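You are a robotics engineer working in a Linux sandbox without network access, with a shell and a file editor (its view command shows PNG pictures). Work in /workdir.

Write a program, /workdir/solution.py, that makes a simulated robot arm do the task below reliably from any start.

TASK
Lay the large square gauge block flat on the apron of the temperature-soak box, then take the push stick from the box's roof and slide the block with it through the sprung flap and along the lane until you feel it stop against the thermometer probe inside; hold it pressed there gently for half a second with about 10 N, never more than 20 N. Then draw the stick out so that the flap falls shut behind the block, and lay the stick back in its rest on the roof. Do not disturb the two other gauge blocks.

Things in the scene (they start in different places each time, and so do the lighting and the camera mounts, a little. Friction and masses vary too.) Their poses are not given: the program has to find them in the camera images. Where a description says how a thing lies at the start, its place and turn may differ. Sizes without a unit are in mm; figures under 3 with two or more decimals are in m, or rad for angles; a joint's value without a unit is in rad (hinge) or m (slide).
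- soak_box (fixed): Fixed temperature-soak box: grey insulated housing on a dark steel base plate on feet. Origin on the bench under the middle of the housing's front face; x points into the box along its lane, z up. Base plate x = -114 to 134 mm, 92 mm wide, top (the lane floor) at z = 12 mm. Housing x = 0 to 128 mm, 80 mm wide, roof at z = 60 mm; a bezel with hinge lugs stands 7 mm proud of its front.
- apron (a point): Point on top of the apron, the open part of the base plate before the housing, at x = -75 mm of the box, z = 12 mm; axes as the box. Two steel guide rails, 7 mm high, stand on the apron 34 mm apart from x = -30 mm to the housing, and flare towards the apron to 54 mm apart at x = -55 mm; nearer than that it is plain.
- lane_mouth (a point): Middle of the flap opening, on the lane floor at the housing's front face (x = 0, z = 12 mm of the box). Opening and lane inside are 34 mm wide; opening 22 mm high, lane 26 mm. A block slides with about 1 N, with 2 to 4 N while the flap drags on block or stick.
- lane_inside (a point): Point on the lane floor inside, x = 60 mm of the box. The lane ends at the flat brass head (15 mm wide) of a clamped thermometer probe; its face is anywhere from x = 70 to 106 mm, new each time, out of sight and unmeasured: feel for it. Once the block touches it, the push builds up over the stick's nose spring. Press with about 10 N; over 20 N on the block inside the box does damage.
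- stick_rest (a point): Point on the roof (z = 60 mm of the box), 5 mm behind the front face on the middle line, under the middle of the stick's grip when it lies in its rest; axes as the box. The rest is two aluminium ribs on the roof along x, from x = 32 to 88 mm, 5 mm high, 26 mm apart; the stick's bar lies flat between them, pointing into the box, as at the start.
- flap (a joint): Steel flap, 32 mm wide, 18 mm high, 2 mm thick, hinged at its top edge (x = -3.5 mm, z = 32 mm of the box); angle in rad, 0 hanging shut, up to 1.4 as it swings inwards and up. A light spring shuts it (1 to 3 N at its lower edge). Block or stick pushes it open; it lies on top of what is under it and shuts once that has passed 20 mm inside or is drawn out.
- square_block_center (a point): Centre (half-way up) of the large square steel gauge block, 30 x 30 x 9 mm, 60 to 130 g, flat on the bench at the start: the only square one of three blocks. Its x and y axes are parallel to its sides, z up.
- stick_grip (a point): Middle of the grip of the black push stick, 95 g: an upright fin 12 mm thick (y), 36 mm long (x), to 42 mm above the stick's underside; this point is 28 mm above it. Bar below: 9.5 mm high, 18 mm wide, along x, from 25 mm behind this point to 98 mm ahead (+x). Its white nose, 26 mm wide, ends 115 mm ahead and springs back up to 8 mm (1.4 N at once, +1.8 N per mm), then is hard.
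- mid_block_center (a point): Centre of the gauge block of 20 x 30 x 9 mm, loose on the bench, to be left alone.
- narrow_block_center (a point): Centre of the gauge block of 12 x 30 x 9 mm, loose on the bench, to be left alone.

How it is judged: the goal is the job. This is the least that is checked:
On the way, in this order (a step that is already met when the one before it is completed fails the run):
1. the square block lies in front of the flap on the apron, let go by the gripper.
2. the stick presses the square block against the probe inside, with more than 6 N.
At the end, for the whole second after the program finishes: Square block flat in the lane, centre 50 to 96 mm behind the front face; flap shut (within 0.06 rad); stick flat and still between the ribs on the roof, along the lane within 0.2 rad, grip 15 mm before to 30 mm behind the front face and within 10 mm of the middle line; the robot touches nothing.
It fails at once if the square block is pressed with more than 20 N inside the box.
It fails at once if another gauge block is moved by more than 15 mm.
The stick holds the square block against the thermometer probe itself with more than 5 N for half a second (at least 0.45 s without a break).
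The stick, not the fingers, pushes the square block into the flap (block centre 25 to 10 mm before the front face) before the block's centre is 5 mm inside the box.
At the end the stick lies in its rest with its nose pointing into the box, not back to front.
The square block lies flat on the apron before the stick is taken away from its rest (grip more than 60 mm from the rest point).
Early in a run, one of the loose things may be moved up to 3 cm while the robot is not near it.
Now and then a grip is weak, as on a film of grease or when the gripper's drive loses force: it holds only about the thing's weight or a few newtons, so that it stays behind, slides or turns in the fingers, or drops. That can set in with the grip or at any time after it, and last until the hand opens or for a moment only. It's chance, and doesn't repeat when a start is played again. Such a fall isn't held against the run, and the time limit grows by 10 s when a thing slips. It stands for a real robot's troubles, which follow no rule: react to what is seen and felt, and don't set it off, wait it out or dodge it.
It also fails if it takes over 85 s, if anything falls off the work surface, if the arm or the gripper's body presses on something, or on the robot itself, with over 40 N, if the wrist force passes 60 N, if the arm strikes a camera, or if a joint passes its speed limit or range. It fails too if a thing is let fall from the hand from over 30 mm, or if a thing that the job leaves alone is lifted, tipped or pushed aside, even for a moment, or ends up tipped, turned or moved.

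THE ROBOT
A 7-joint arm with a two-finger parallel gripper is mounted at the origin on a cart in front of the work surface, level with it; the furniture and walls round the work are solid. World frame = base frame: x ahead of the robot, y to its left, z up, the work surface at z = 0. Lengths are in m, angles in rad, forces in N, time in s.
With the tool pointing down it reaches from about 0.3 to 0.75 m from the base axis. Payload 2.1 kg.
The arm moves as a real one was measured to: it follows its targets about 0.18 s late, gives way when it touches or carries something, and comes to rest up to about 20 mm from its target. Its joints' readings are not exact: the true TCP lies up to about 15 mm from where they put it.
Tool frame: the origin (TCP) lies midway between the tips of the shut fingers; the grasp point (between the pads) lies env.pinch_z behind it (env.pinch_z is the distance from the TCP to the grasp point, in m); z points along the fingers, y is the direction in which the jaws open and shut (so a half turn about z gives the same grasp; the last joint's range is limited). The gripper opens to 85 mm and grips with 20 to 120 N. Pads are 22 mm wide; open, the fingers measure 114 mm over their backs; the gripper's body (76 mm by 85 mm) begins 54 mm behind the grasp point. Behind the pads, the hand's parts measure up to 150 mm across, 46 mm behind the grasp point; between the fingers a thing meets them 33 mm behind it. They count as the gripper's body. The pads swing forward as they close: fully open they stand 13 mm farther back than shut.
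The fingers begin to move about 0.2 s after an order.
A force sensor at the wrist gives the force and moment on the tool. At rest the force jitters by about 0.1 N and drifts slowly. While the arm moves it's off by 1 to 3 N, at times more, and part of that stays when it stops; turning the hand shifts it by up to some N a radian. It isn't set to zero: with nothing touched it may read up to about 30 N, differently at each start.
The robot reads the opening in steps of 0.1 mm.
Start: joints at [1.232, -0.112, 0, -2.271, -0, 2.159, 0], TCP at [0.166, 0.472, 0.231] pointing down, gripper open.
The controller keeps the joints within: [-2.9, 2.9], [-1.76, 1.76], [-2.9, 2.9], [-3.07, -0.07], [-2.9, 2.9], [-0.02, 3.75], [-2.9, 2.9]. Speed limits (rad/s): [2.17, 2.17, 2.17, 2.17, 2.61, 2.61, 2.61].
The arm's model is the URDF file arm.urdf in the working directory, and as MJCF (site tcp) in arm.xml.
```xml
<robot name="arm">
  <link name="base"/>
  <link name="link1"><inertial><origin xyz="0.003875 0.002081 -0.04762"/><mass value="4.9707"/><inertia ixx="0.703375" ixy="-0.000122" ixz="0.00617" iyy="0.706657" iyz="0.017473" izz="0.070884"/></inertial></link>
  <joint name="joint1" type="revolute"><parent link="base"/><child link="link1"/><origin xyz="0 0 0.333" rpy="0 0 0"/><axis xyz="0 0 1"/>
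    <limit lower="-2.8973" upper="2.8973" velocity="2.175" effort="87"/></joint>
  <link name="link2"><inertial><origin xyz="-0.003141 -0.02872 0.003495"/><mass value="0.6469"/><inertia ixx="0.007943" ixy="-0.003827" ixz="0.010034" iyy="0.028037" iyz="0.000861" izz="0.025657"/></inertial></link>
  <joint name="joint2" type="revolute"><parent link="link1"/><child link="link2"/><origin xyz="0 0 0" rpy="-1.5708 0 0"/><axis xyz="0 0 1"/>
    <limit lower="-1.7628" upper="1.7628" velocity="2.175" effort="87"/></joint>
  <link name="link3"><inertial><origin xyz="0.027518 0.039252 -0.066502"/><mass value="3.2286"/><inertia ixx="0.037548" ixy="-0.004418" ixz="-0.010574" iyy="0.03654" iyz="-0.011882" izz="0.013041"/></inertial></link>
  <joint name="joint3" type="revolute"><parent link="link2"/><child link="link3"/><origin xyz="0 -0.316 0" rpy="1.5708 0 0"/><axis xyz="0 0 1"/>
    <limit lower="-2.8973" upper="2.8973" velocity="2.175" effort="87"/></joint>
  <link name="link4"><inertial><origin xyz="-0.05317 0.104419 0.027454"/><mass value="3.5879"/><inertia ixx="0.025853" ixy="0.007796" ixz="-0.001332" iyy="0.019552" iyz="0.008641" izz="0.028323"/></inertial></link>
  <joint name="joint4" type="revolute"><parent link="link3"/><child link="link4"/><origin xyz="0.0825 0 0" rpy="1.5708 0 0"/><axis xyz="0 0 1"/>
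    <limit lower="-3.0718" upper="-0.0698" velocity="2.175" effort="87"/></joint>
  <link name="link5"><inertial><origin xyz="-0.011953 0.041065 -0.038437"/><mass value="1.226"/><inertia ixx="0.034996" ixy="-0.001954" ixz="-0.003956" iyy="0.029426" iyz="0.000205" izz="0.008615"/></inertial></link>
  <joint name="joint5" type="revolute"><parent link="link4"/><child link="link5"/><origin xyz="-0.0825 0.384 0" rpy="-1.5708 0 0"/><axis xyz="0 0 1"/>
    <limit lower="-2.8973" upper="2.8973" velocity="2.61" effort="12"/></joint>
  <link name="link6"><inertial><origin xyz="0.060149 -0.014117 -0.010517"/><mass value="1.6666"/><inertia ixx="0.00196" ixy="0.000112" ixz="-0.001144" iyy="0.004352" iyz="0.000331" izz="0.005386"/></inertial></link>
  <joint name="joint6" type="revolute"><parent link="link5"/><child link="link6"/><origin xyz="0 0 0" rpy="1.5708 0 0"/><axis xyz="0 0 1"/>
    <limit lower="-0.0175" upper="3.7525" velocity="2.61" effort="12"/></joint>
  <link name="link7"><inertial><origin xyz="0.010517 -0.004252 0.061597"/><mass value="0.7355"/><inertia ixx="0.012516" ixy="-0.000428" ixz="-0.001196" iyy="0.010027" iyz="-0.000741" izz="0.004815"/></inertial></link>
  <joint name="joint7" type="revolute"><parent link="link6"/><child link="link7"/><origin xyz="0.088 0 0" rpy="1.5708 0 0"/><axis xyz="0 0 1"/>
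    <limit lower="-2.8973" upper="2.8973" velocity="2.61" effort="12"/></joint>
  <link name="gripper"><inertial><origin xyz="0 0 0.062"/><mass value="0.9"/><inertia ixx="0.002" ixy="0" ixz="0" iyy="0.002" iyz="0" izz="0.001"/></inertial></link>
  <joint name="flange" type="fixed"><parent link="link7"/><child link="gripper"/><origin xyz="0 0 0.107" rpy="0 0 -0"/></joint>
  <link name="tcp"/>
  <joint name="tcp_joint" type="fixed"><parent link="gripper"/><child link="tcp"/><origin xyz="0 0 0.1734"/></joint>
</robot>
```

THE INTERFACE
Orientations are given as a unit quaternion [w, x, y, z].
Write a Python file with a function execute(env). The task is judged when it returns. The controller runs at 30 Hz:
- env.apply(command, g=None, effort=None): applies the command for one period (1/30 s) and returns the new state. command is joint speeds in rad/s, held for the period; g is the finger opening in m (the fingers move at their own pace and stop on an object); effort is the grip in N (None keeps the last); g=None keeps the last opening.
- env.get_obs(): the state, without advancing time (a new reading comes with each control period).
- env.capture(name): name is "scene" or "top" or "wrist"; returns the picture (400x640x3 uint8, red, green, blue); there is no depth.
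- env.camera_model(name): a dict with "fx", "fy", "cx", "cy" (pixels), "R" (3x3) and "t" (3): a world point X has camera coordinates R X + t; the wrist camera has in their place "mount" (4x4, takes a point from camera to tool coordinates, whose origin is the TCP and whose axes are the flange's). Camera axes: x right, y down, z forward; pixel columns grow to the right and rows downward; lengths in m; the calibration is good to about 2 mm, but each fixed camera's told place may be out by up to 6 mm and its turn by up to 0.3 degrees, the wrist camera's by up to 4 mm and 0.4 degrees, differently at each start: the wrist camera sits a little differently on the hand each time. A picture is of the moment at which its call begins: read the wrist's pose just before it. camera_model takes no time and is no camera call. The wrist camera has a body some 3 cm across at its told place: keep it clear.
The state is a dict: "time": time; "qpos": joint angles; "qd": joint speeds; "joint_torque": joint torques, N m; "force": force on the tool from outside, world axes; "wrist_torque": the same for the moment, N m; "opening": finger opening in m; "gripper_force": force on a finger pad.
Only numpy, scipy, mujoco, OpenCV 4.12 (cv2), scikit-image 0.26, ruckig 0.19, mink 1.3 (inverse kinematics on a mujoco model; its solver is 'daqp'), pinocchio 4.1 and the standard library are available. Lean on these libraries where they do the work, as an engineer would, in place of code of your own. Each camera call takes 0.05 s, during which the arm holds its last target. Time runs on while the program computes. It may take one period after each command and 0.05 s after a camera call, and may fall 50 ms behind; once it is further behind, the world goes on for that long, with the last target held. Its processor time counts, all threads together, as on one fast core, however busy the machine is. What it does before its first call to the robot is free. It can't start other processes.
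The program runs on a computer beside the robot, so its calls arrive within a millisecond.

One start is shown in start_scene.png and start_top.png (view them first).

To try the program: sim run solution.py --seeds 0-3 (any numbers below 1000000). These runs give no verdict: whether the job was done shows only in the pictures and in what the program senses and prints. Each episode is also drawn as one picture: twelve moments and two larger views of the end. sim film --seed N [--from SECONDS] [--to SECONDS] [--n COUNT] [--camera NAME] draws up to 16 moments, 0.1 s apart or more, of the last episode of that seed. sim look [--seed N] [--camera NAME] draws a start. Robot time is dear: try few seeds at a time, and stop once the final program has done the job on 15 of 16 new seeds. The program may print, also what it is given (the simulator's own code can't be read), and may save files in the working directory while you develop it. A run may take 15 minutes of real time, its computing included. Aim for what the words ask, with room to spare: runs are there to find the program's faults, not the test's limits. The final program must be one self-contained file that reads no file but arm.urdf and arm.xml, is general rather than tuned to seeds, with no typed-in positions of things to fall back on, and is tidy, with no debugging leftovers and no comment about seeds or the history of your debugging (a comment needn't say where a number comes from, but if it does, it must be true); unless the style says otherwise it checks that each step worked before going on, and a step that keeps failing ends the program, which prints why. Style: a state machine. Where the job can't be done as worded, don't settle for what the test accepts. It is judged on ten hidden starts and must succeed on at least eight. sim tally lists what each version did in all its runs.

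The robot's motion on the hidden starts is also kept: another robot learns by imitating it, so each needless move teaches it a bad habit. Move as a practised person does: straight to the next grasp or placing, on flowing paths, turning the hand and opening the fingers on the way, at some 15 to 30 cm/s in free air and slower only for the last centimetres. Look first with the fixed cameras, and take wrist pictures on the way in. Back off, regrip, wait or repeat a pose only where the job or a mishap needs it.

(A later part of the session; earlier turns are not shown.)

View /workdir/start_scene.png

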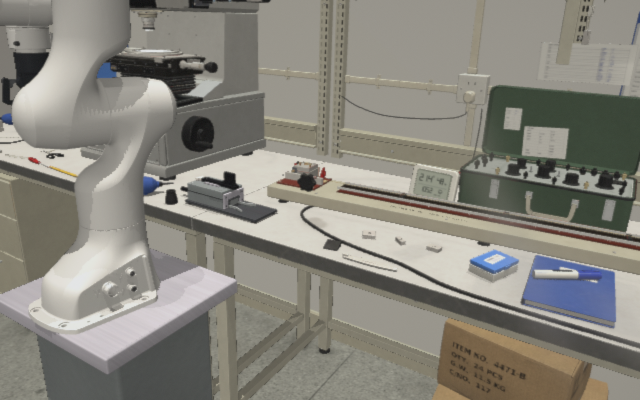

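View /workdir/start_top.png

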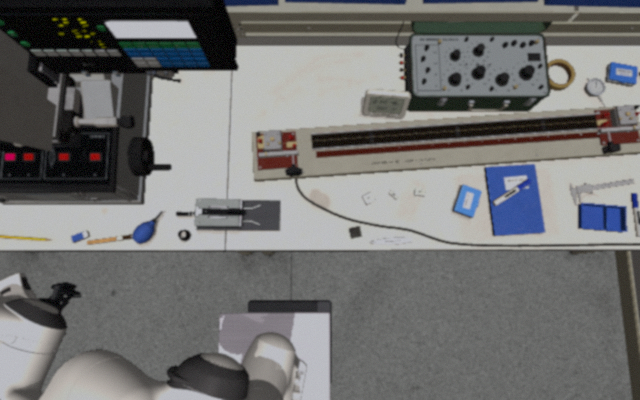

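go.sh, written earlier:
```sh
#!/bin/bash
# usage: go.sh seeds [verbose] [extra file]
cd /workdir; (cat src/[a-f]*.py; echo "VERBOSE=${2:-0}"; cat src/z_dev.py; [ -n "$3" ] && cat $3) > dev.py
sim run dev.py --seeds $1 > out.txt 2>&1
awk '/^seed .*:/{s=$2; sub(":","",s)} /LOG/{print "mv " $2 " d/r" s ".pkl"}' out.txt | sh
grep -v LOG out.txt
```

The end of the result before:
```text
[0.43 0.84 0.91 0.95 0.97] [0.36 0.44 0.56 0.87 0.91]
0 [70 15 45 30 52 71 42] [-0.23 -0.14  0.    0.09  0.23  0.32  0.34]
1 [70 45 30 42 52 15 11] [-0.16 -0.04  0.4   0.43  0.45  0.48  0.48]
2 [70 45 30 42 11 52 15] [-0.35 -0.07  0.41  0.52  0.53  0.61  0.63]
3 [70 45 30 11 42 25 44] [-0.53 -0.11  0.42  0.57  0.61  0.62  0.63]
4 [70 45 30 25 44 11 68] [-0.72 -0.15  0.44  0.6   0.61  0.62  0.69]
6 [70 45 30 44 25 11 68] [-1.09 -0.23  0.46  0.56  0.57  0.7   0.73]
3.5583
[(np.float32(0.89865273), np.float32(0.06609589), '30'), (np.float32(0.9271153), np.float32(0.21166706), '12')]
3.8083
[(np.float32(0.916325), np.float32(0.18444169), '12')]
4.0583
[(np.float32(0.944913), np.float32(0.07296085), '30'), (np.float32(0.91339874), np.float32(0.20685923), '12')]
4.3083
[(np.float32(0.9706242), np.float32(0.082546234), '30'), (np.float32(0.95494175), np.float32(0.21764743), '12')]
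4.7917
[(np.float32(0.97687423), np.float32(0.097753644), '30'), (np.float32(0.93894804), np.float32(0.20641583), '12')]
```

```bash
cd /workdir; python - <<'E'
from ed import sub
sub('src/b_top.py',("""merit + SW * (m := side_match(grey, side_camera, frame([*xy, BLOCK_HEIGHT], yaw))), xy, yaw, m)""","""merit + 2 * side_match(grey, side_camera, frame([*xy, BLOCK_HEIGHT], yaw)), xy, yaw)"""),
("a label and four rims (side faces or shadows).\n","a label and four rims (side faces or shadows).\n    The oblique camera then has its say on the best of them.\n"),("first look, from above","first look, with the fixed cameras"))
sub('src/a_head.py',("first look with the top camera","first look with the fixed cameras"),("import cv2\n","import copy\nfrom collections import Counter\n\nimport cv2\n"),
("# The things, each in its own frame. The stick's origin is its grip point.","# The things, each in its own frame. The stick's origin is its grip point, a block's the middle of its top."))
sub('src/e_arm.py',("-0.02, 0.02)","-0.008, 0.008)"),
("""    def grip(self""","""    def give_way(self, shift):
        \"\"\"Drop the plan and settle where the hand really is, plus a shift.\"\"\"
        self.halt(0.08)
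        place = self.kin(self.q + self.reading_error[1])[0][:3, 3]
        self.add(np.r_[place + shift - self.goal[:3], 0, 0, 0], 0.2)

    def grip(self"""))
sub('src/c_scene.py',("""            return unhidden(np.vstack([unhidden(silhouette(camera, T, BAR, 3 * MM, 1.2 * MM), [fin], 2),
                                       unhidden(silhouette(camera, T, FIN, 3 * MM, 4.5 * MM), [bar], 1)]), hand, 4)
""","""            rows = np.vstack([unhidden(silhouette(camera, T, BAR, 3 * MM, 1.2 * MM), [fin], 2),
                              unhidden(silhouette(camera, T, FIN, 3 * MM, 4.5 * MM), [bar], 1)])
            low = carry(T, rows[:, :3])[:, 2] < ROOF - 6 * MM
            housing = outline(camera, self.pose["box"], HOUSING)[0]
            return unhidden(np.vstack([rows[~low], unhidden(rows[low], [housing], 3)]), hand, 4)
"""),
("""    def tool(self, q):""","""    def fork(self):
        \"\"\"A copy to try a fit on.\"\"\"
        other = copy.copy(self)
        other.pose, other.cov, other.in_hand = dict(self.pose), self.cov.copy(), set(self.in_hand)
        return other

    def tool(self, q):"""),
("""def lattice(""","""def stick_through_dot(shot, camera, dot, yaw):
    \"\"\"The likeliest pose of a fallen stick whose white dot is seen at this pixel; yaw is a rough guess.\"\"\"
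    def poses(heights, yaws, pitches):
        z, turn, pitch = (axis.ravel() for axis in np.meshgrid(heights, yaws, pitches))
        R = Rotation.from_euler("ZY", np.c_[turn, pitch]).as_matrix()
        ray = camera.lift(dot, 0) - camera.eye
        return R, camera.eye + np.outer((z - camera.eye[2]) / ray[2], ray) - R @ STICK_DOT

    def best(R, origins, inner, outer):
        dark, light = (np.log(sample(shot.smooth, camera.project(points @ R.transpose(0, 2, 1) + origins[:, None])) + 8)
                       for points in (inner, outer))
        k = np.clip(light - dark, -0.2, 0.45).mean(1).argmax()
        T = np.eye(4)
        T[:3, :3], T[:3, 3] = R[k], origins[k]
        return T

    def rim(grow):
        sides = [[x, s * (9 + grow), -21] for x in range(-20, 96, 6) for s in (1, -1)]
        ends = [[x, y, -20] for x in (-25 - grow, 98 + grow) for y in np.linspace(-6, 6, 6)]
        return np.array(sides + ends) * MM

    rough = best(*poses([0.03], yaw + np.arange(-1.2, 1.2, 0.03), [0]), rim(-6), rim(6))
    yaws = angles(rough)[0] + np.arange(-0.12, 0.125, 0.012)
    return best(*poses(np.arange(0.01, 0.11, 0.005), yaws, np.arange(-0.72, 0.2, 0.06)), rim(-1.2), rim(1.2))


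def lattice("""))
E
cat > src/f_job.py <<'E'
# ---------------------------------------------------------------- the job

class Mishap(Exception):
    """A step went wrong. Without a state to go to, the step's usual recovery follows."""

    def __init__(self, why, state=None):
        super().__init__(why)
        self.state = state


class Job:
    """Each state is a method that returns the next state or raises Mishap."""
    RECOVERY = {"survey": "survey",
                "fly_to_block": "search_block", "grasp_block": "search_block", "search_block": "search_block",
                "place_block": "place_block", "leave_block": "search_block",
                "take_stick": "find_stick", "grip_stick": "find_stick", "find_stick": "find_stick",
                "line_up": "recheck_hold", "push": "recheck_hold", "press": "recheck_hold",
                "back_off": "recheck_hold", "draw_out": "recheck_hold", "lay_back": "recheck_hold",
                "recheck_hold": "set_down", "set_down": "find_stick", "leave_stick": "find_stick"}
    TRIES = 4

    OPENING, TIGHT_OPENING = 45 * MM, 38 * MM
    BLOCK_EFFORT, STICK_EFFORT = 50, 80
    TIP_CLEARANCE, CARRY_HEIGHT, HOVER_HEIGHT = 2.8 * MM, 40 * MM, 100 * MM
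    STICK_GRASP = frame([2 * MM, 0, -15.7 * MM])
    SLIDE_HEIGHT, OVER_ROOF = FLOOR + 2.2 * MM, ROOF + 15 * MM
    REST_NOSE, OUT_NOSE = REST_X + NOSE_X, -24 * MM
    PRESS, NOSE_SPRING, PRESS_TIME = 10.0, 1.8 / MM, 0.6

    def __init__(self, env):
        self.env = env
        self.labels = Labels()
        self.scene = Scene(env.camera_model("wrist"))
        self.arm = Arm(env, self.scene)
        self.idle_force, self.bump_limit = self.arm.force(), None
        self.last_q, self.travel = self.arm.q, np.zeros(2)
        self.bench, self.candidates, self.box_seen_at = None, [], None
        # The square block: sightings of its label, heading of the grasp, deviation of its height.
        self.sightings, self.heading, self.block_doubt = 0, 0.0, 0.3 * MM
        self.others = {}
        # The stick: its frame in the hand, what the pictures' measure of that is off by, its dot's pixel.
        self.hold, self.hold_bias, self.dot = None, np.eye(4), None
        self.slips, self.stick_fell = 0, False
        # The push: x of the block's rear face at first and now, force reading with no load, sliding drag.
        self.block_start = self.block_rear = APRON_X - BLOCK_SIDE / 2
        self.zero, self.drags, self.pressed = np.zeros(3), [], False

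    def run(self):
        state, failures = "survey", Counter()
        while state != "done":
            print(f"{self.env.get_obs()['time']:5.1f} s  {state}")
            self.bump_limit = 12.0
            try:
                state = getattr(self, state)()
            except Mishap as mishap:
                print(f"         {mishap}")
                self.arm.halt()
                self.arm.load, self.bump_limit = np.zeros(3), None
                failures[state] += 1
                if failures[state] >= self.TRIES:
                    self.follow()
                    print(f"Stopped: {state} failed {self.TRIES} times; the last time, {mishap}.")
                    return
                state = mishap.state or self.RECOVERY[state]
        print("Done: the block is in the box and the stick is back in its rest.")

    # ---- moving and feeling

    def tick(self, pause=0.0):
        """One control period, with a watch for unexpected contact."""
        arm = self.arm
        arm.tick(pause)
        extra = np.median(arm.forces[-3:], axis=0) - self.idle_force
        if self.bump_limit is not None and norm(extra) > self.bump_limit:
            arm.give_way(5 * MM * extra / norm(extra))
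            self.bump_limit = None
            self.follow()
            self.idle_force = arm.force()
            raise Mishap(f"the hand met something with {norm(extra):.0f} N")
        if self.bump_limit is not None:
            self.idle_force = self.idle_force + np.clip(0.15 * extra, -0.3, 0.3)

    def follow(self, until=0.0, look=None, period=0.3, stop=None):
        """Run the plan to `until` seconds before its end, taking pictures for look; True if stop() ends it."""
        arm, due = self.arm, self.arm.now
        while arm.time_left > until:
            shooting = look is not None and arm.now >= due
            self.tick(0.05 if shooting else 0.0)
            if stop is not None and stop():
                return True
            if shooting:
                due = arm.now + period
                look(self.shoot())
        return False

    def wait(self, seconds, stop=None):
        end = self.arm.now + seconds
        while self.arm.now < end:
            self.tick()
            if stop is not None and stop():
                return True
        return False

    def here(self):
        return self.scene.tool(self.arm.q) @ UPRIGHT

    def pose_of(self, upright):
        pose = np.r_[upright[:3, 3], angles(upright)]
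        pose[3] = self.arm.goal[3] + wrap(pose[3] - self.arm.goal[3])
        return pose

    def rise_to(self, z, speed=0.16, ramp=0.35):
        goal = self.arm.goal
        self.arm.go(np.r_[goal[:2], max(z, goal[2]), goal[3:]], speed, ramp)

    def in_box(self, name):
        return inv(self.scene.pose["box"]) @ self.scene.world(name, self.arm.q)

    def grip_is_firm(self):
        return self.arm.obs["gripper_force"] > 0.5 * self.arm.effort

    def close_on(self, width, effort):
        """Shut the fingers and check that they hold something of this width firmly."""
        arm, widths = self.arm, []
        arm.grip(0.0, effort)

        def settled():
            widths.append(arm.obs["opening"])
            return len(widths) > 7 and widths[-3] - widths[-1] < 0.3 * MM and widths[-1] < widths[0] - 2 * MM

        limit, self.bump_limit = self.bump_limit, None
        self.wait(1.5, settled)
        self.bump_limit = limit
        if abs(arm.obs["opening"] - width) > 3.5 * MM:
            raise Mishap(f"the fingers closed to {arm.obs['opening'] / MM:.0f} mm, not {width / MM:.0f} mm")
        if not self.grip_is_firm():
            raise Mishap("the grip has no force")

    def let_go(self, name):
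        """Open the fingers; what they held stays where it is."""
        arm, scene = self.arm, self.scene
        if name in scene.in_hand:
            scene.put(name, scene.world(name, arm.q), np.zeros(6))
        enough = min(arm.obs["opening"] + 6 * MM, self.OPENING - 3 * MM)
        arm.grip(self.OPENING)
        limit, self.bump_limit = self.bump_limit, None
        opened = self.wait(1.2, lambda: arm.obs["opening"] > enough)
        self.bump_limit, self.idle_force = limit, arm.force(2)
        if not opened:
            raise Mishap("the fingers did not open")

    def touch_down(self, pose, check=None):
        """End a plan that leads to just above pose by sinking until the load is carried.

        Returns how far above pose that happened.
        """
        arm = self.arm
        free = arm.force(12)[2]

        def carried(force):
            if check is not None:
                check()
            return arm.force(2)[2] - free > force

        if not self.follow(0.25, stop=lambda: carried(5.0)):
            arm.go(pose - [0, 0, 5 * MM, 0, 0, 0], 0.018, 0.2, 0.25)
            free = arm.force(8)[2]
            self.follow(stop=lambda: carried(2.5))
        arm.give_way(np.zeros(3))
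        print("   touch", (self.here()[2, 3] - pose[2]) / MM)  #DBG
        return self.here()[2, 3] - pose[2]

    # ---- looking

    def shoot(self):
        obs = self.env.get_obs()
        q = np.array(obs["qpos"])
        self.scene.loosen("joints", np.hypot(0.0005, 0.002 * (q - self.last_q)))
        self.last_q, self.travel = q, (self.scene.kin(q)[1] @ obs["qd"])[:2]
        return Shot(self.env.capture("wrist"), obs)

    def see_box(self, shot):
        steps = None
        if self.box_seen_at is None:
            steps = lattice((0.024, 0.002), (0.024, 0.002), None, None, None, (0.09, 0.03))
        elif self.arm.now - self.box_seen_at > 2:
            steps = lattice((0.007, 0.0007), (0.007, 0.0007), None, None, None, None)
        seen = self.scene.fit(shot, "box", steps)
        if seen:
            self.box_seen_at = self.arm.now
        return seen

    def block_top(self, point):
        """Height of the top of a block lying at this place: on the bench or on the box's plate."""
        x, y, _ = carry(inv(self.scene.pose["box"]), point)
        return BLOCK_HEIGHT + FLOOR * (PLATE[0, 0] < x < 0 and abs(y) < PLATE[1, 1])

    def expect_block(self, xy, yaw):
        self.scene.put("block", frame([*xy, self.block_top([*xy, 0])], yaw), np.zeros(6))
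        self.sightings = 0

    def see_block(self, shot, radius):
        """Read the labels round the square block's expected place; True if it is among them."""
        scene = self.scene
        camera, expected = scene.camera(shot.q), scene.pose["block"][:3, 3]
        found = self.labels.read(shot, camera, expected, radius, self.travel)
        print("   labels %.1f" % self.arm.now, *["%s %.2f %.2f %.0f,%.0f |" % (f[2], f[0], f[1], *(f[3] - scene.pose["block"])[:2, 3] / MM) for f in found])  #DBG
        squares = []
        for match, lead, name, T in found:
            distance = norm(T[:3, 3] - expected)
            if name == "30" and lead > 0.02 and (match > 0.92 or distance < 0.045):
                squares.append((match + lead, T))
            elif name != "30" and (distance > 0.012 or not self.sightings):
                self.others[name] = T
        if not squares:
            return False
        T = max(squares, key=lambda entry: entry[0])[1]
        pixel, yaw = camera.project(T[:3, 3]), angles(T)[0]
        if not self.sightings or norm(T[:3, 3] - expected) > 4 * MM + 2 * self.block_doubt:
            centre = camera.lift(pixel, self.block_top(T[:3, 3]))
            scene.put("block", frame(centre, yaw), [0.01, 0.01, self.block_doubt, 0, 0, 0])
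            self.others = {name: other for name, other in self.others.items() if norm(other[:2, 3] - centre[:2]) > 0.012}
            self.sightings = 0
        scene.sight(shot, "block", np.zeros((1, 3)), pixel, 0.4 + 6 * norm(self.travel))
        earlier = angles(scene.pose["block"])[0]
        scene.pose["block"] = frame(scene.pose["block"][:3, 3], earlier + 0.6 * wrap(yaw - earlier, np.pi / 2))
        self.sightings += 1
        return True

    def stick_dot(self, shot, reach):
        camera = self.scene.camera(shot.q)
        dot = carry(self.scene.world("stick", shot.q), STICK_DOT)
        scale = camera.K[0, 0] / (camera.P[2] @ [*dot, 1])
        pixel = camera.project(dot)
        return shot.dot(pixel, 2.2 * MM * scale, reach * scale) if in_picture(pixel, -reach * scale / 2) else None

    def see_stick(self, shot, steps=None):
        """Refine the pose of the lying stick by its outline and its dot."""
        if not self.scene.fit(shot, "stick", steps):
            return False
        dot = self.stick_dot(shot, 4 * MM)
        if dot is not None:
            self.scene.sight(shot, "stick", STICK_DOT[None], dot, 0.7)
        return True

    def measure_hold(self, shot):
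        """The stick's frame in the hand as a picture shows it, and its dot's pixel; None if it is not made out."""
        dot = self.stick_dot(shot, 24 * MM)
        if dot is None:
            return None
        trial = self.scene.fork()
        trial.put("stick", self.hold, [5 * MM, 0.3 * MM, 4 * MM, 0.003, 0.12, 0.003], in_hand=True)
        trial.sight(shot, "stick", STICK_DOT[None], dot, 0.3)
        return (trial.pose["stick"], dot) if trial.fit(shot, "stick", reaches=(8, 4, 3)) else None

    def adopt_hold(self, shot):
        """Take over the stick's frame in the hand from a picture; False if it is not made out."""
        measured = self.measure_hold(shot)
        if measured is None:
            return False
        held = UPRIGHT @ measured[0] @ self.hold_bias
        self.set_hold(held)
        self.dot = measured[1]
        print("   hold", held[:3, 3] / MM, angles(held), self.dot)  #DBG
        return True

    # ---- the block's grasp

    def finger_room(self, heading, opening):
        """Least distance from the open fingers, standing round the square block, to anything else."""
        along, out = np.meshgrid(np.linspace(-11, 11, 5), np.linspace(0, 12, 3))
        finger = np.c_[along.ravel() * MM, opening / 2 + out.ravel() * MM, np.zeros(15)]
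        points = carry(frame(self.scene.pose["block"][:3, 3], heading), np.vstack([finger, -finger]))
        room = self.bench.room(points[:, :2]).min()
        for name, T in self.others.items():
            outside = abs(carry(inv(T), points)[:, :2]) - [BLOCK_SIDE / 2, BLOCK_WIDTH[name] / 2]
            room = min(room, (norm(np.maximum(outside, 0), axis=1) + np.minimum(outside.max(1), 0)).min())
        return room

    def block_grasp(self, height):
        """Hand pose over the square block, with the jaws across whichever pair of sides leaves room."""
        T = self.scene.pose["block"]
        nearest = self.heading + wrap(angles(T)[0] - self.heading, np.pi / 2)
        options = [yaw for yaw in nearest + np.array([0, -0.5, 0.5]) * np.pi
                   if abs(yaw - np.arctan2(T[1, 3], T[0, 3]) - np.pi) < 2.6]
        self.heading = max(options, key=lambda yaw: min(self.finger_room(yaw, self.OPENING), 7 * MM)
                           - 2 * MM * abs(yaw - self.heading))
        return np.r_[T[:2, 3], T[2, 3] - BLOCK_HEIGHT + height, self.heading, 0, 0]

    def block_is_placed(self):
        T = self.in_box("block")
        print("   block in box", T[:3, 3] / MM, wrap(angles(T)[0], np.pi / 2))  #DBG
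        placed = abs(T[0, 3] - APRON_X) < 9 * MM and abs(T[1, 3]) < 6 * MM and abs(wrap(angles(T)[0], np.pi / 2)) < 0.15
        if placed:
            self.block_start = self.block_rear = T[0, 3] - BLOCK_SIDE / 2
        return placed

    # ---- the stick in the hand

    def set_hold(self, held):
        """held: the stick's frame in the upright hand frame. The pads keep it in the hand's middle plane."""
        self.hold = UPRIGHT @ frame(held[:3, 3] * [1, 0, 1], pitch=angles(held)[1])
        self.scene.put("stick", self.hold, np.zeros(6), in_hand=True)

    def stick_pose(self, nose_x, height):
        """Hand pose that puts the held stick level along the lane, with its underside at this height."""
        stick = self.scene.pose["box"] @ frame([nose_x - NOSE_X, 0, height + GRIP_HEIGHT])
        return self.pose_of(stick @ inv(self.hold) @ UPRIGHT)

    def nose(self):
        """The underside of the stick's tip, in the box's frame, were its spring slack."""
        return carry(self.in_box("stick"), [NOSE_X, 0, -GRIP_HEIGHT])

    def nose_is_inside(self):
        x, y, z = self.nose()
        return x > self.OUT_NOSE + 8 * MM and abs(y) < 15 * MM and z < FLOOR + 20 * MM

    def nose_is_in_lane(self):
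        x, y, z = self.nose()
        behind_block = PLATE[0, 0] + 2 * MM < x < self.block_rear + 5 * MM and abs(y) < 7 * MM and abs(z - FLOOR) < 6 * MM
        return self.nose_is_inside() or (behind_block and abs(angles(self.in_box("stick"))[0]) < 0.12)

    def still_held(self):
        if self.arm.obs["opening"] < FIN_WIDTH - 5 * MM:
            self.stick_fell = True
            raise Mishap("the stick slipped out of the fingers", "find_stick")

    def feel_stick(self):
        self.still_held()
        if not self.grip_is_firm():
            raise Mishap("the grip on the stick gave way")

    def dot_is_hidden(self):
        return self.nose_is_inside() and self.nose()[0] > 16 * MM

    def watch_stick(self, shot):
        """The stick's dot stays at one pixel as long as the stick does not move in the fingers."""
        if self.dot_is_hidden():
            return
        dot = shot.dot(self.dot, 6.3, 8)
        if dot is None or (abs(dot - self.dot) > [1.4, 3.0]).any():
            print("   dot", dot, self.dot)  #DBG
            raise Mishap("the stick moved in the fingers")

    def carry_stick(self, nose_x, height):
        """Plan the stick's way up, along the lane's line and down to a nose place and height."""
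        arm, nose = self.arm, self.nose()
        goal = self.stick_pose(nose_x, height)
        if norm(nose[:2] - [nose_x, 0]) < 8 * MM:
            arm.go(goal, 0.08, 0.3)
            return
        clear = self.OVER_ROOF if max(nose[0], nose_x) > self.OUT_NOSE + 6 * MM else FLOOR + 25 * MM
        over = self.stick_pose(nose_x, clear)
        rise, sink = abs(over[2] - arm.goal[2]), clear - height
        ramp = 0.22 if rise < 0.02 else 0.38
        arm.go(np.r_[arm.goal[:2], over[2], arm.goal[3], over[4:]], 0.15, ramp, 0.25)
        arm.go(over, 0.21, 0.4, 0.25 if rise < 0.02 else 0.3)
        if sink > 0.03:
            arm.go(goal, 0.13, 0.42, 0.55)
        else:
            arm.go(goal, 0.05, 0.28, 0.25)

    def lane_force(self, periods=3):
        """Force on the stick in the box's axes, with the reading's offset taken off."""
        return (self.arm.force(periods) - self.zero) @ self.scene.pose["box"][:3, :3]

    def slide_step(self, brace):
        """Lean into the push by up to brace N, and yield to floor and rails. Returns the resistance."""
        arm, axes = self.arm, self.scene.pose["box"][:3, :3]
        self.feel_stick()
        force, nose_x = self.lane_force(), self.nose()[0]
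        arm.load = 0.9 * np.clip(-force[0], 0, brace) * axes[:, 0]
        excess = np.array([0, force[1] - np.clip(force[1], -3, 3), max(force[2] - 2, 0)])
        if excess.any():
            arm.add(np.r_[axes @ np.clip(excess, -3, 3) * 0.06 * MM, 0, 0, 0], 0.15)
        self.block_rear = max(self.block_rear, nose_x)
        if 18 * MM < nose_x < PROBE_X[0] - BLOCK_SIDE - 3 * MM:
            self.drags.append(-self.lane_force(1)[0])
        return -force[0]

    def go_on(self):
        """The state that carries on with the stick in hand."""
        if self.pressed:
            return "draw_out" if self.nose_is_inside() else "lay_back"
        return "push" if self.nose_is_in_lane() else "line_up"

    # ---- states: the block

    def survey(self):
        """Find the box and the square block with the fixed cameras, and the wrist camera's mount by the fingers."""
        env, scene = self.env, self.scene
        from_above, from_aside = np.mean([env.capture("top") for _ in range(2)], axis=0), env.capture("scene")
        if not scene.fit(self.shoot(), "hand", lattice((0.007, 0.0007), (0.007, 0.0007), (0.006, 0.002), None, None, None)):
            raise Mishap("the fingers were not found in the wrist picture")
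        self.bench = BenchMap(from_above, Camera(env.camera_model("top")), BLOCK_HEIGHT)
        box, quality = find_box(self.bench)
        self.candidates = find_blocks(self.bench, from_aside, Camera(env.camera_model("scene")))
        if quality < 0.4 or not self.candidates:
            raise Mishap("the box or the blocks were not found from above")
        scene.put("box", box, [0.007, 0.007, 0, 0, 0, 0.05])
        self.arm.obs = env.get_obs()
        return "fly_to_block"

    def fly_to_block(self):
        """Swing towards the likeliest block, passing over the box and measuring it on the way."""
        arm, scene = self.arm, self.scene
        self.expect_block(*self.candidates.pop(0)[1:])
        self.heading = angles(scene.pose["box"])[0] % (2 * np.pi) + 1.1
        hover = self.block_grasp(self.HOVER_HEIGHT)
        over_box = carry(scene.pose["box"], [0, 0.02, 0.17])
        arm.go(np.r_[over_box, (arm.goal[3] + hover[3]) / 2, 0, 0], 0.29, 0.6)
        arm.go(hover, 0.27, 0.6, 0.6)
        arm.grip(self.OPENING)

        def distance():
            return norm(self.here()[:2, 3] - over_box[:2])

        def look(shot):
            scene.put("stick", scene.pose["box"] @ frame([REST_X, 0, ROOF + GRIP_HEIGHT]), np.zeros(6))
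            self.see_box(shot)

        self.follow(stop=lambda: distance() < 0.09)
        self.follow(0.8, look, 0.25, stop=lambda: distance() > 0.11)
        self.follow(0.6)
        return "grasp_block"

    def grasp_block(self):
        """Come down on the square block, steering by its label, and grip it."""
        arm, scene = self.arm, self.scene
        height = 32 * MM

        def look(shot):
            if self.see_block(shot, 0.08 if self.sightings else 0.12):
                arm.steer(self.block_grasp(height))

        def lined_up():
            left = arm.goal - arm.plan(arm.now + 0.35)
            return self.sightings >= 2 and norm(left[:2]) < 2 * MM and abs(left[3]) < 0.05 and left[2] > -2 * MM

        arm.go(self.block_grasp(height), 0.11, 0.45, 0.5)
        self.follow(0, look, 0.2, lined_up)
        if self.sightings == 1:
            look(self.shoot())
            self.follow(stop=lined_up)
        if self.sightings < 2:
            raise Mishap("the square block is not where it was expected")
        if self.finger_room(self.heading, self.OPENING) < 4 * MM:
            arm.grip(self.TIGHT_OPENING)
        height = self.TIP_CLEARANCE - tip_setback(BLOCK_SIDE)
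        arm.go(self.block_grasp(height), 0.06, 0.35, np.inf)
        self.follow(0.5, look, 1.0)
        free = arm.force(8)[2]
        if self.follow(0.05, stop=lambda: arm.force(2)[2] - free > 5):
            arm.give_way(1.5 * MM * UP)
            self.follow()
            if self.here()[2, 3] > scene.pose["block"][2, 3] - 2 * MM:
                raise Mishap("the fingers landed on something beside the square block")
        print("   room", self.finger_room(self.heading, self.OPENING), self.heading)  #DBG
        self.close_on(BLOCK_SIDE, self.BLOCK_EFFORT)
        offset = (inv(self.here()) @ scene.pose["block"])[:3, 3]
        print("   offset", offset / MM, arm.obs["opening"])  #DBG
        scene.put("block", UPRIGHT @ frame(offset * [1, 0, 1]), np.zeros(6), in_hand=True)
        return "place_block"

    def place_block(self):
        """Carry the block low, come in along the lane and set it on the apron."""
        arm, scene = self.arm, self.scene

        def over_lane(x, height):
            block = scene.pose["box"] @ frame([x, 0, height + BLOCK_HEIGHT])
            return self.pose_of(block @ inv(scene.pose["block"]) @ UPRIGHT)

        def check():
            if arm.obs["opening"] < BLOCK_SIDE - 6 * MM:
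                self.block_doubt = 3 * MM
                raise Mishap("the square block slipped out of the fingers", "search_block")

        def look(shot):
            if self.see_box(shot):
                arm.steer(over_lane(APRON_X, FLOOR + 4 * MM))

        height = self.CARRY_HEIGHT - self.TIP_CLEARANCE
        self.rise_to(self.CARRY_HEIGHT, 0.12, 0.28)
        far = norm(arm.goal[:2] - over_lane(APRON_X, 0)[:2]) > 0.13
        if far:
            arm.go(over_lane(APRON_X - 0.09, height), 0.24, 0.45, 0.33)
        arm.go(over_lane(APRON_X, height - 8 * MM), 0.19, 0.45, 0.45 if far else 0.25)
        arm.go(over_lane(APRON_X, FLOOR + 4 * MM), 0.05, 0.3, 0.33)
        arrival = arm.now + arm.time_left
        self.follow(1.05, stop=check)
        self.follow(0, look, 0.25, lambda: check() or arm.now > arrival - 0.4)
        if self.box_seen_at is None:
            raise Mishap("the box was not found in the wrist pictures")
        self.touch_down(over_lane(APRON_X, FLOOR), check)
        self.let_go("block")
        return "leave_block"

    def leave_block(self):
        """Rise from the block and check on the way that it lies well."""
        scene = self.scene
        self.expect_block(scene.pose["block"][:2, 3], angles(scene.pose["block"])[0])
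        self.rise_to(ROOF + GRIP_HEIGHT + self.STICK_GRASP[2, 3] + 10 * MM, 0.18, 0.38)
        for pause in (0.27, 0.2):
            self.wait(pause)
            shot = self.shoot()
            self.see_box(shot)
            if self.see_block(shot, 0.03):
                break
        if not (self.sightings and self.block_is_placed()):
            raise Mishap("the square block does not lie well on the apron")
        return "take_stick"

    def search_block(self):
        """Look for the square block from higher up: where it was last, then at the other likely places."""
        arm, scene = self.arm, self.scene
        self.let_go("block")
        spots = [scene.pose["block"][:2, 3]] + [xy for _, xy, _ in self.candidates[:4]]
        self.heading = arm.goal[3]
        for xy in spots:
            self.expect_block(xy, self.heading)
            self.rise_to(0.06)
            behind = xy - 0.03 * np.array([np.cos(self.heading), np.sin(self.heading)])
            arm.go(np.r_[behind, 0.125, self.heading, 0, 0], 0.22, 0.45, 0.35)
            self.follow()
            if self.see_block(self.shoot(), 0.16):
                return "take_stick" if self.block_is_placed() else "grasp_block"
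        self.expect_block(spots[0] + 0.03 * np.array([np.sin(self.heading), -np.cos(self.heading)]), self.heading)
        raise Mishap("the square block was not found")

    # ---- states: the stick

    def stick_grasp(self, above=0.0):
        return self.pose_of(self.scene.pose["stick"] @ self.STICK_GRASP @ frame([0, 0, above]))

    def take_stick(self):
        """Move on to the stick in its rest, measuring it on the way."""
        arm, scene = self.arm, self.scene
        scene.put("stick", scene.pose["box"] @ frame([REST_X, 0, ROOF + GRIP_HEIGHT]), [0.006, 0.003, 0, 0, 0, 0.04])
        arm.go(self.stick_grasp(10 * MM), 0.15, 0.45, 0.45)
        arm.go(self.stick_grasp(), 0.04, 0.3, 0.35)
        arrival, seen = arm.now + arm.time_left, False

        def look(shot):
            nonlocal seen
            self.see_box(shot)
            steps = None if seen else lattice((0.008, 0.001), (0.005, 0.0007), None, None, None, (0.06, 0.02))
            if self.see_stick(shot, steps):
                seen = True
                arm.steer(self.stick_grasp())

        self.follow(0.85)
        self.follow(0, look, 0.25, lambda: arm.now > arrival - 0.2)
        if not seen:
            raise Mishap("the stick was not seen in its rest")
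        self.follow(0.2)
        return "grip_stick"

    def grip_stick(self):
        """Shut the fingers on the fin, and note how the stick then sits in the hand and in the picture."""
        arm, scene = self.arm, self.scene
        self.zero = arm.force(8)
        self.close_on(FIN_WIDTH, self.STICK_EFFORT)
        self.set_hold(inv(self.here()) @ scene.pose["stick"])
        self.slips, self.stick_fell = 0, False
        shot = self.shoot()
        self.dot = scene.camera(shot.q).project(carry(scene.world("stick", shot.q), STICK_DOT))
        if not self.dot_is_hidden():
            measured = self.measure_hold(shot)
            print("   held", (UPRIGHT @ self.hold)[:3, 3] / MM, angles(UPRIGHT @ self.hold), self.dot, measured and measured[1])  #DBG
            if measured is None or norm(measured[1] - self.dot) > 9:
                raise Mishap("the stick does not sit in the fingers as expected")
            self.hold_bias, self.dot = inv(measured[0]) @ self.hold, measured[1]
        return self.go_on()

    def line_up(self):
        """Bring the stick down on the apron behind the block."""
        self.bump_limit = 6.0
        self.carry_stick(self.block_start - 10 * MM, self.SLIDE_HEIGHT)
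        try:
            self.follow(0.15, self.watch_stick, 0.25, self.feel_stick)
        except Mishap:
            if abs(self.nose()[2] - FLOOR - BLOCK_HEIGHT) < 5 * MM:
                self.block_start -= 6 * MM
            raise
        return "push"

    def push(self):
        """Slide the block through the flap, up to just short of where the probe can be."""
        arm = self.arm
        self.bump_limit = None
        if arm.time_left == 0:
            arm.go(self.stick_pose(self.nose()[0], self.SLIDE_HEIGHT), 0.05, 0.25)
        end = PROBE_X[0] - BLOCK_SIDE - 6 * MM

        def jammed():
            return self.slide_step(3.0) > 9.0

        if self.nose()[0] < end - 5 * MM:
            arm.go(self.stick_pose(end, self.SLIDE_HEIGHT), 0.06, 0.35, 0.15)
            arrival = arm.now + arm.time_left
            if self.follow(0, self.watch_stick, 0.35, lambda: jammed() or arm.now > arrival - 0.25):
                if arm.now <= arrival - 0.25:
                    raise Mishap("the block jammed", "back_off")
        return "press"

    def press(self):
        """Feel for the probe, then hold the block against it.

        One rule does both: aim as far ahead as the nose spring must still give to reach the force.
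        """
        arm, lane = self.arm, self.scene.pose["box"][:3, 0]
        self.bump_limit = None
        held, deadline = 0.0, arm.now + 8
        while held < self.PRESS_TIME:
            resistance = self.slide_step(14.0)
            force = resistance - (np.clip(np.median(self.drags), 0.5, 4.5) if self.drags else 1.5)
            nose_x = self.nose()[0]
            give = min(1.7 * (self.PRESS - force), self.PRESS) / self.NOSE_SPRING
            ahead = (self.stick_pose(nose_x + give, self.SLIDE_HEIGHT) - arm.goal)[:3] @ lane
            arm.add(np.r_[lane * np.clip(0.3 * ahead, -1.5 * MM, 1 * MM), 0, 0, 0], 0.15)
            self.tick()
            held = held + DT if abs(force - self.PRESS) < 1.5 else 0.0
            if force > 7 and nose_x < PROBE_X[0] - BLOCK_SIDE - 1 * MM:
                raise Mishap("the block jammed short of the probe", "back_off")
            fingers_near_box = carry(inv(self.scene.pose["box"]), self.here()[:3, 3])[0] > HOUSING[0, 0] - 15 * MM
            if nose_x > PROBE_X[1] - BLOCK_SIDE + 13 * MM or fingers_near_box or arm.now > deadline:
                raise Mishap("the push does not build up; the stick must be sliding in the fingers", "set_down")
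        print(f"         pressed with {force:.1f} N, probe at about x = {(nose_x - force / self.NOSE_SPRING + BLOCK_SIDE) / MM:.0f} mm")
        print("   drag", np.median(self.drags), len(self.drags), self.lane_force())  #DBG
        self.pressed = True
        return "draw_out"

    def back_off(self):
        """Ease the push, so that a cocked block can settle."""
        self.bump_limit = None
        self.arm.give_way(np.zeros(3))
        self.arm.go(self.stick_pose(self.nose()[0] - 15 * MM, self.SLIDE_HEIGHT), 0.08, 0.3, np.inf)
        self.follow(stop=self.feel_stick)
        self.drags = []
        return "push"

    def draw_out(self):
        """Draw the stick straight out of the lane, and see that it has come along."""
        arm = self.arm
        self.bump_limit = None

        def out():
            arm.load = 0.75 * arm.load
            self.feel_stick()
            if self.lane_force()[0] > 15:
                raise Mishap("the stick is caught in the lane")
            return self.nose()[0] < 4 * MM

        arm.go(self.stick_pose(self.OUT_NOSE, self.SLIDE_HEIGHT + 1 * MM), 0.12, 0.4, np.inf)
        self.follow(stop=out)
        self.watch_stick(self.shoot())
        self.follow(0.25, stop=self.feel_stick)
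        arm.load, self.idle_force = np.zeros(3), self.zero
        return "lay_back"

    def lay_back(self):
        """Lay the stick between the ribs on the roof."""
        self.bump_limit = 8.0
        self.carry_stick(self.REST_NOSE, ROOF + 4 * MM)
        self.follow(0.4, self.watch_stick, 0.25, self.feel_stick)
        self.bump_limit = None
        if self.touch_down(self.stick_pose(self.REST_NOSE, ROOF), self.still_held) > 3.5 * MM:
            self.rise_to(self.arm.goal[2] + 6 * MM, 0.05, 0.2)
            self.follow()
            self.see_box(self.shoot())
            raise Mishap("the stick came down on a rib")
        self.let_go("stick")
        return "leave_stick"

    def leave_stick(self):
        """Rise clear, and check that the stick lies between the ribs and that the apron is empty."""
        scene = self.scene
        self.rise_to(ROOF + 0.07)
        self.follow()
        scene.put("stick", scene.pose["box"] @ frame([REST_X, 0, ROOF + GRIP_HEIGHT]), [0.006, 0.004, 0, 0, 0, 0.05])
        shot = self.shoot()
        self.see_box(shot)
        seen = self.see_stick(shot, lattice((0.012, 0.001), (0.008, 0.001), None, None, None, (0.09, 0.03)))
        tail, head = carry(self.in_box("stick"), [[0.027, 0, 0], [0.083, 0, 0]])
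        print("   stick in box", seen, self.in_box("stick")[:3, 3] / MM, angles(self.in_box("stick")))  #DBG
        if not seen or max(abs(tail[1]), abs(head[1])) > 4.5 * MM or abs(tail[0] - 0.027 - REST_X) > 12 * MM:
            raise Mishap("the stick does not lie well in its rest")
        self.expect_block(carry(scene.pose["box"], [APRON_X + 0.015, 0, 0])[:2], 0.0)
        if self.see_block(shot, 0.04):
            self.pressed = False
            raise Mishap("the square block is still on the apron", "search_block")
        return "done"

    # ---- states: after the stick has slipped

    def recheck_hold(self):
        """Measure how the stick sits now. Go on after one small slip; otherwise take a new grip."""
        self.bump_limit = None
        self.follow(stop=self.still_held)
        before = self.hold
        seen = not self.dot_is_hidden() and self.adopt_hold(self.shoot())
        self.slips += norm(carry(self.hold, STICK_DOT) - carry(before, STICK_DOT)) > 1.5 * MM
        off = self.STICK_GRASP @ UPRIGHT @ self.hold
        sits_well = abs(off[0, 3]) < 6 * MM and abs(off[2, 3]) < 6 * MM and abs(angles(off)[1]) < 0.16
        self.idle_force = self.arm.force()
        if self.grip_is_firm() and self.slips < 2 and (seen and sits_well or self.dot_is_hidden()):
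            return self.go_on()
        return "set_down"

    def set_down(self):
        """Put the stick down at the nearest place where it lies safely, and let go of it."""
        arm, nose = self.arm, self.nose()
        self.bump_limit = 10.0
        self.idle_force = arm.force()
        to_rest = False
        if self.nose_is_inside():
            arm.give_way(np.zeros(3))
        else:
            to_rest = nose[0] > (0.0 if self.pressed else 0.04)
            nose_x = (self.REST_NOSE if to_rest else self.OUT_NOSE + 5 * MM if self.pressed
                      else nose[0] if self.nose_is_in_lane() else self.block_start - 5 * MM)
            height = ROOF if to_rest else FLOOR

            def look(shot):
                before = self.stick_pose(nose_x, height)
                if self.adopt_hold(shot):
                    arm.steer(arm.goal + self.stick_pose(nose_x, height) - before)

            self.carry_stick(nose_x, height + 3 * MM)
            self.follow(0, look, 0.25, lambda: self.still_held() or abs(arm.goal - arm.plan(arm.now))[:3].max() < 8 * MM)
            self.bump_limit = None
            self.touch_down(self.stick_pose(nose_x, height), self.still_held)
        self.let_go("stick")
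        return "leave_stick" if to_rest and self.pressed else "find_stick"

    def locate_stick(self, shot):
        """Find the lying stick by its dot or, if that is hidden in the box, along the lane."""
        scene = self.scene
        dot = self.stick_dot(shot, 0.09 if self.stick_fell else 0.04)
        if dot is not None:
            trial, guess = scene.pose["stick"], angles(scene.pose["stick"])[0]
            scene.put("stick", stick_through_dot(shot, scene.camera(shot.q), dot, guess),
                      [0.006, 0.006, 0.006, 0.08, 0.08, 0.04])
            if self.see_stick(shot):
                return True
            scene.pose["stick"] = trial
        last = scene.pose["stick"]
        scene.put("stick", scene.pose["box"] @ frame([-0.068, 0, FLOOR + GRIP_HEIGHT]), [0.03, 0.002, 0, 0, 0, 0.03])
        if self.see_stick(shot, lattice((0.042, 0.001), (0.006, 0.001), None, None, None, (0.06, 0.02))):
            return True
        scene.put("stick", last, np.zeros(6))
        return False

    def find_stick(self):
        """Rise above the stick, find it, and come down on its fin again."""
        arm, scene = self.arm, self.scene
        self.let_go("stick")
        self.follow()
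        last = self.in_box("stick")
        level = (ROOF if last[0, 3] > -0.025 else FLOOR) + GRIP_HEIGHT
        scene.put("stick", scene.pose["box"] @ frame([*last[:2, 3], level], angles(last)[0]), np.zeros(6))
        views = ([0, 0, 0.065], [0.02, 0, 0.12], [-0.03, 0.02, 0.13])[self.stick_fell:]
        for view in views:
            self.rise_to(level + 0.02)
            arm.go(self.pose_of(scene.pose["stick"] @ frame(view)), 0.18, 0.4, 0.3)
            self.follow()
            shot = self.shoot()
            self.see_box(shot)
            if self.locate_stick(shot):
                break
        else:
            self.stick_fell = True
            raise Mishap("the stick was not found")
        for above, speed in ((45 * MM, 0.15), (12 * MM, 0.1)):
            print("   found", self.in_box("stick")[:3, 3] / MM, angles(self.in_box("stick")))  #DBG
            arm.go(self.stick_grasp(above), speed, 0.35, np.inf)
            self.follow(0.15)
            self.see_stick(self.shoot(), lattice((0.004, 0.001), (0.004, 0.001), None, None, None, (0.04, 0.02)))
        print("   found", self.in_box("stick")[:3, 3] / MM, angles(self.in_box("stick")))  #DBG
        arm.go(self.stick_grasp(), 0.04, 0.3, np.inf)
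        free = arm.force(8)[2]
        if self.follow(0.05, stop=lambda: arm.force(2)[2] - free > 5):
            arm.give_way(1 * MM * UP)
        return "grip_stick"


def execute(env):
    Job(env).run()
E
python - <<'E'
from ed import sub
sub('src/b_top.py',("""
    def place(self""","""        self.clearance = self.STEP * cv2.distanceTransform((~self.clutter).astype(np.uint8), cv2.DIST_L2, 3)

    def place(self"""),("""    def cell(self, xy):
        return (np.asarray(xy) - self.corner[:2]) / self.STEP
""","""    def room(self, places):
        \"\"\"Distance from each place to the nearest clutter.\"\"\"
        return sample(self.clearance, (places[None] - self.corner[:2]) / self.STEP)[0]
"""))
E
N=400 ./go.sh 44,4,15,61
```

```text
seed 44: ran (17.62 s, 0.41 s of it while the program computed)
  peaks (forces smoothed over 0.04 s; joint_speed as a share of its limit): {'wrist_N': 20.09, 'joint_speed': 0.8}
  printed:
      0.0 s  survey
      0.6 s  fly_to_block
      4.2 s  grasp_block
       labels 4.3
       labels 4.5 30 0.96 0.05 -12,13 |
       labels 4.8 30 0.95 0.06 -0,1 | 12 0.97 0.22 -27,42 |
       labels 5.0 30 0.95 0.06 0,0 | 12 0.94 0.18 -26,41 |
             the hand met something with 13 N
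      5.5 s  search_block
       labels 7.2 30 0.92 0.05 1,-1 |
       block in box [-458.357  -66.369    9.   ] 0.6513647488635814
      7.2 s  grasp_block
       labels 7.2 30 0.95 0.07 -0,-0 | 12 0.94 0.19 -27,41 |
       labels 7.5 30 0.95 0.07 0,0 | 12 0.92 0.16 -27,41 |
       labels 7.7 30 0.94 0.06 0,0 |
       labels 8.0 30 0.95 0.06 -0,0 |
       labels 8.1 30 0.92 0.07 -0,0 |
             the fingers landed on something beside the square block
      9.0 s  search_block
       labels 10.7 30 0.95 0.05 0,-1 | 20 0.94 0.02 -37,107 |
       block in box [-459.781  -66.626    9.   ] 0.6576517562559543
     10.7 s  grasp_block
       labels 10.8 30 0.95 0.08 0,-0 | 12 0.89 0.19 -27,41 |
       labels 11.0 30 0.95 0.05 0,0 |
       labels 11.3 30 0.96 0.08 0,0 |
       labels 11.5 30 0.97 0.06 -0,0 |
       labels 11.6 30 0.96 0.05 -0,0 |
             the fingers landed on something beside the square block
     12.5 s  search_block
       labels 14.2 30 0.95 0.07 0,-1 | 20 0.95 0.04 -37,108 | 12 0.92 0.20 -27,40 |
       block in box [-460.233  -66.521    9.   ] 0.6624034409261919
     14.2 s  grasp_block
       labels 14.3 30 0.95 0.08 -0,-0 | 12 0.92 0.19 -27,41 |
       labels 14.5 30 0.95 0.05 0,0 |
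       labels 14.8 30 0.97 0.07 0,0 |
       labels 15.0 30 0.97 0.07 -0,0 |
       labels 15.1 30 0.95 0.05 -0,-0 |
             the fingers landed on something beside the square block
    Stopped: grasp_block failed 4 times; the last time, the fingers landed on something beside the square block.
seed 4: ran (24.66 s, 0.36 s of it while the program computed)
  peaks (forces smoothed over 0.04 s; joint_speed as a share of its limit): {'wrist_N': 10.11, 'joint_speed': 0.5}
  printed:
      0.0 s  survey
      0.6 s  fly_to_block
      3.6 s  grasp_block
       labels 3.6 30 0.93 0.09 25,-14 | 12 0.93 0.19 -36,-78 |
       labels 3.9 12 0.94 0.20 -60,-64 |
       labels 4.1 30 0.97 0.09 0,1 | 12 0.95 0.20 -60,-63 |
       labels 4.4 30 0.97 0.11 0,0 | 12 0.93 0.22 -61,-64 |
       room 0.019936502 3.105014689034915
       offset [ 0.693 -0.574  5.358] 0.028272000000000002
      5.6 s  place_block
       touch 0.20126451237304985
      9.3 s  leave_block
       labels 9.6 30 0.95 0.07 1,-2 |
       block in box [-76.713  -0.843  21.   ] 0.01643123189471396
      9.7 s  take_stick
     11.1 s  grip_stick
       held [-1.574  0.    15.541] [ 0. -0.  0.] [383.188  42.606] [382.831  42.198]
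     11.7 s  line_up
     13.7 s  push
     16.2 s  press
             pressed with 9.0 N, probe at about x = 91 mm
       drag 0.9728216473343996 16 [-9.985 -0.831 -2.304]
     18.8 s  draw_out
     19.8 s  lay_back
       touch -0.2773570582806639
     22.5 s  leave_stick
       stick in box True [ 5.856 -1.418 88.   ] [ 0.002 -0.    -0.   ]
       labels 23.3
    Done: the block is in the box and the stick is back in its rest.
seed 15: ran (31.46 s, 0.33 s of it while the program computed)
  peaks (forces smoothed over 0.04 s; joint_speed as a share of its limit): {'wrist_N': 10.04, 'joint_speed': 0.53}
  printed:
      0.0 s  survey
      0.5 s  fly_to_block
      3.8 s  grasp_block
       labels 3.9
       labels 4.1
       labels 4.4 30 0.97 0.09 5,-6 | 20 0.94 0.10 -37,-111 |
       labels 4.6 30 0.97 0.08 0,0 |
       labels 4.7 30 0.98 0.08 0,0 |
             the fingers landed on something beside the square block
      5.7 s  search_block
       labels 7.4 30 0.96 0.08 -0,0 | 20 0.94 0.07 -43,-105 |
       block in box [-355.834 -149.301    9.   ] -0.0470390137823955
      7.4 s  grasp_block
       labels 7.5 30 0.96 0.08 -0,0 |
       labels 7.7 30 0.96 0.07 -0,0 |
       labels 8.0
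       labels 8.2 30 0.94 0.09 -0,0 |
       labels 8.3 30 0.94 0.06 0,0 |
             the fingers landed on something beside the square block
      9.3 s  search_block
       labels 11.0 30 0.96 0.10 0,-0 | 20 0.95 0.05 -42,-105 |
       block in box [-356.043 -149.933    9.   ] -0.050204275485138616
     11.0 s  grasp_block
       labels 11.0 30 0.96 0.09 -0,0 |
       labels 11.3 30 0.95 0.08 -0,0 |
       labels 11.5
       labels 11.8 30 0.97 0.10 -0,0 |
       labels 11.9 30 0.95 0.07 0,0 |
       room 0.0034021877 2.8791065840828978
       offset [ 2.249 -0.455  1.767] 0.028158000000000002
     13.1 s  place_block
       touch 3.830140237638755
     16.4 s  leave_block
         fit 16.71 box False ('0.54', 46)
       labels 16.7 30 0.95 0.07 1,-2 |
       block in box [-77.669  -2.096  21.   ] 0.007635101467183603
     16.8 s  take_stick
     18.2 s  grip_stick
       held [-2.295  0.    15.442] [ 0.    -0.001  0.   ] [375.272  43.407] [375.689  43.533]
     18.8 s  line_up
     20.8 s  push
     23.3 s  press
             pressed with 9.0 N, probe at about x = 89 mm
       drag 0.9024318891468313 16 [-9.948 -0.45  -0.801]
     25.7 s  draw_out
     26.7 s  lay_back
       touch -0.3130723790844975
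     29.3 s  leave_stick
       stick in box True [ 4.875 -1.117 88.   ] [-0.002  0.    -0.   ]
       labels 30.1
    Done: the block is in the box and the stick is back in its rest.
seed 61: ran (24.53 s, 0.33 s of it while the program computed)
  peaks (forces smoothed over 0.04 s; joint_speed as a share of its limit): {'wrist_N': 10.09, 'joint_speed': 0.56}
  printed:
      0.0 s  survey
      0.5 s  fly_to_block
      4.2 s  grasp_block
       labels 4.2 20 0.95 0.05 -64,-80 | 12 0.95 0.20 -80,47 | 30 0.94 0.03 -19,7 |
       labels 4.5 30 0.94 0.06 0,1 | 12 0.96 0.21 -61,40 |
       labels 4.7 30 0.95 0.06 0,0 | 12 0.95 0.20 -61,40 |
       labels 4.9 30 0.96 0.07 0,0 | 12 0.96 0.22 -61,40 |
       room 0.022084376 2.8843497805295604
       offset [ 0.763 -0.57   5.182] 0.028272000000000002
      6.2 s  place_block
       touch -1.08735588264703
      9.8 s  leave_block
       labels 10.1 30 0.95 0.06 1,-1 |
       block in box [-76.879  -1.218  21.   ] 0.013236349814897963
     10.1 s  take_stick
     11.5 s  grip_stick
       held [-1.504  0.    15.584] [ 0.    -0.001  0.   ] [379.222  50.059] [379.298  49.263]
     12.1 s  line_up
     14.2 s  push
     16.7 s  press
             pressed with 9.4 N, probe at about x = 84 mm
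       drag 0.709410064313733 15 [-10.131  -0.275  -2.599]
     18.9 s  draw_out
     19.8 s  lay_back
       touch -0.6256828908041134
     22.4 s  leave_stick
       stick in box True [ 5.404 -0.686 88.   ] [-0.002 -0.    -0.   ]
       labels 23.2
    Done: the block is in the box and the stick is back in its rest.
seed 4 drawn, picture: /workdir/pics/film_31_4.png
seed 15 drawn, picture: /workdir/pics/film_31_15.png
seed 44 drawn, picture: /workdir/pics/film_31_44.png
seed 61 drawn, picture: /workdir/pics/film_31_61.png
4 run
```

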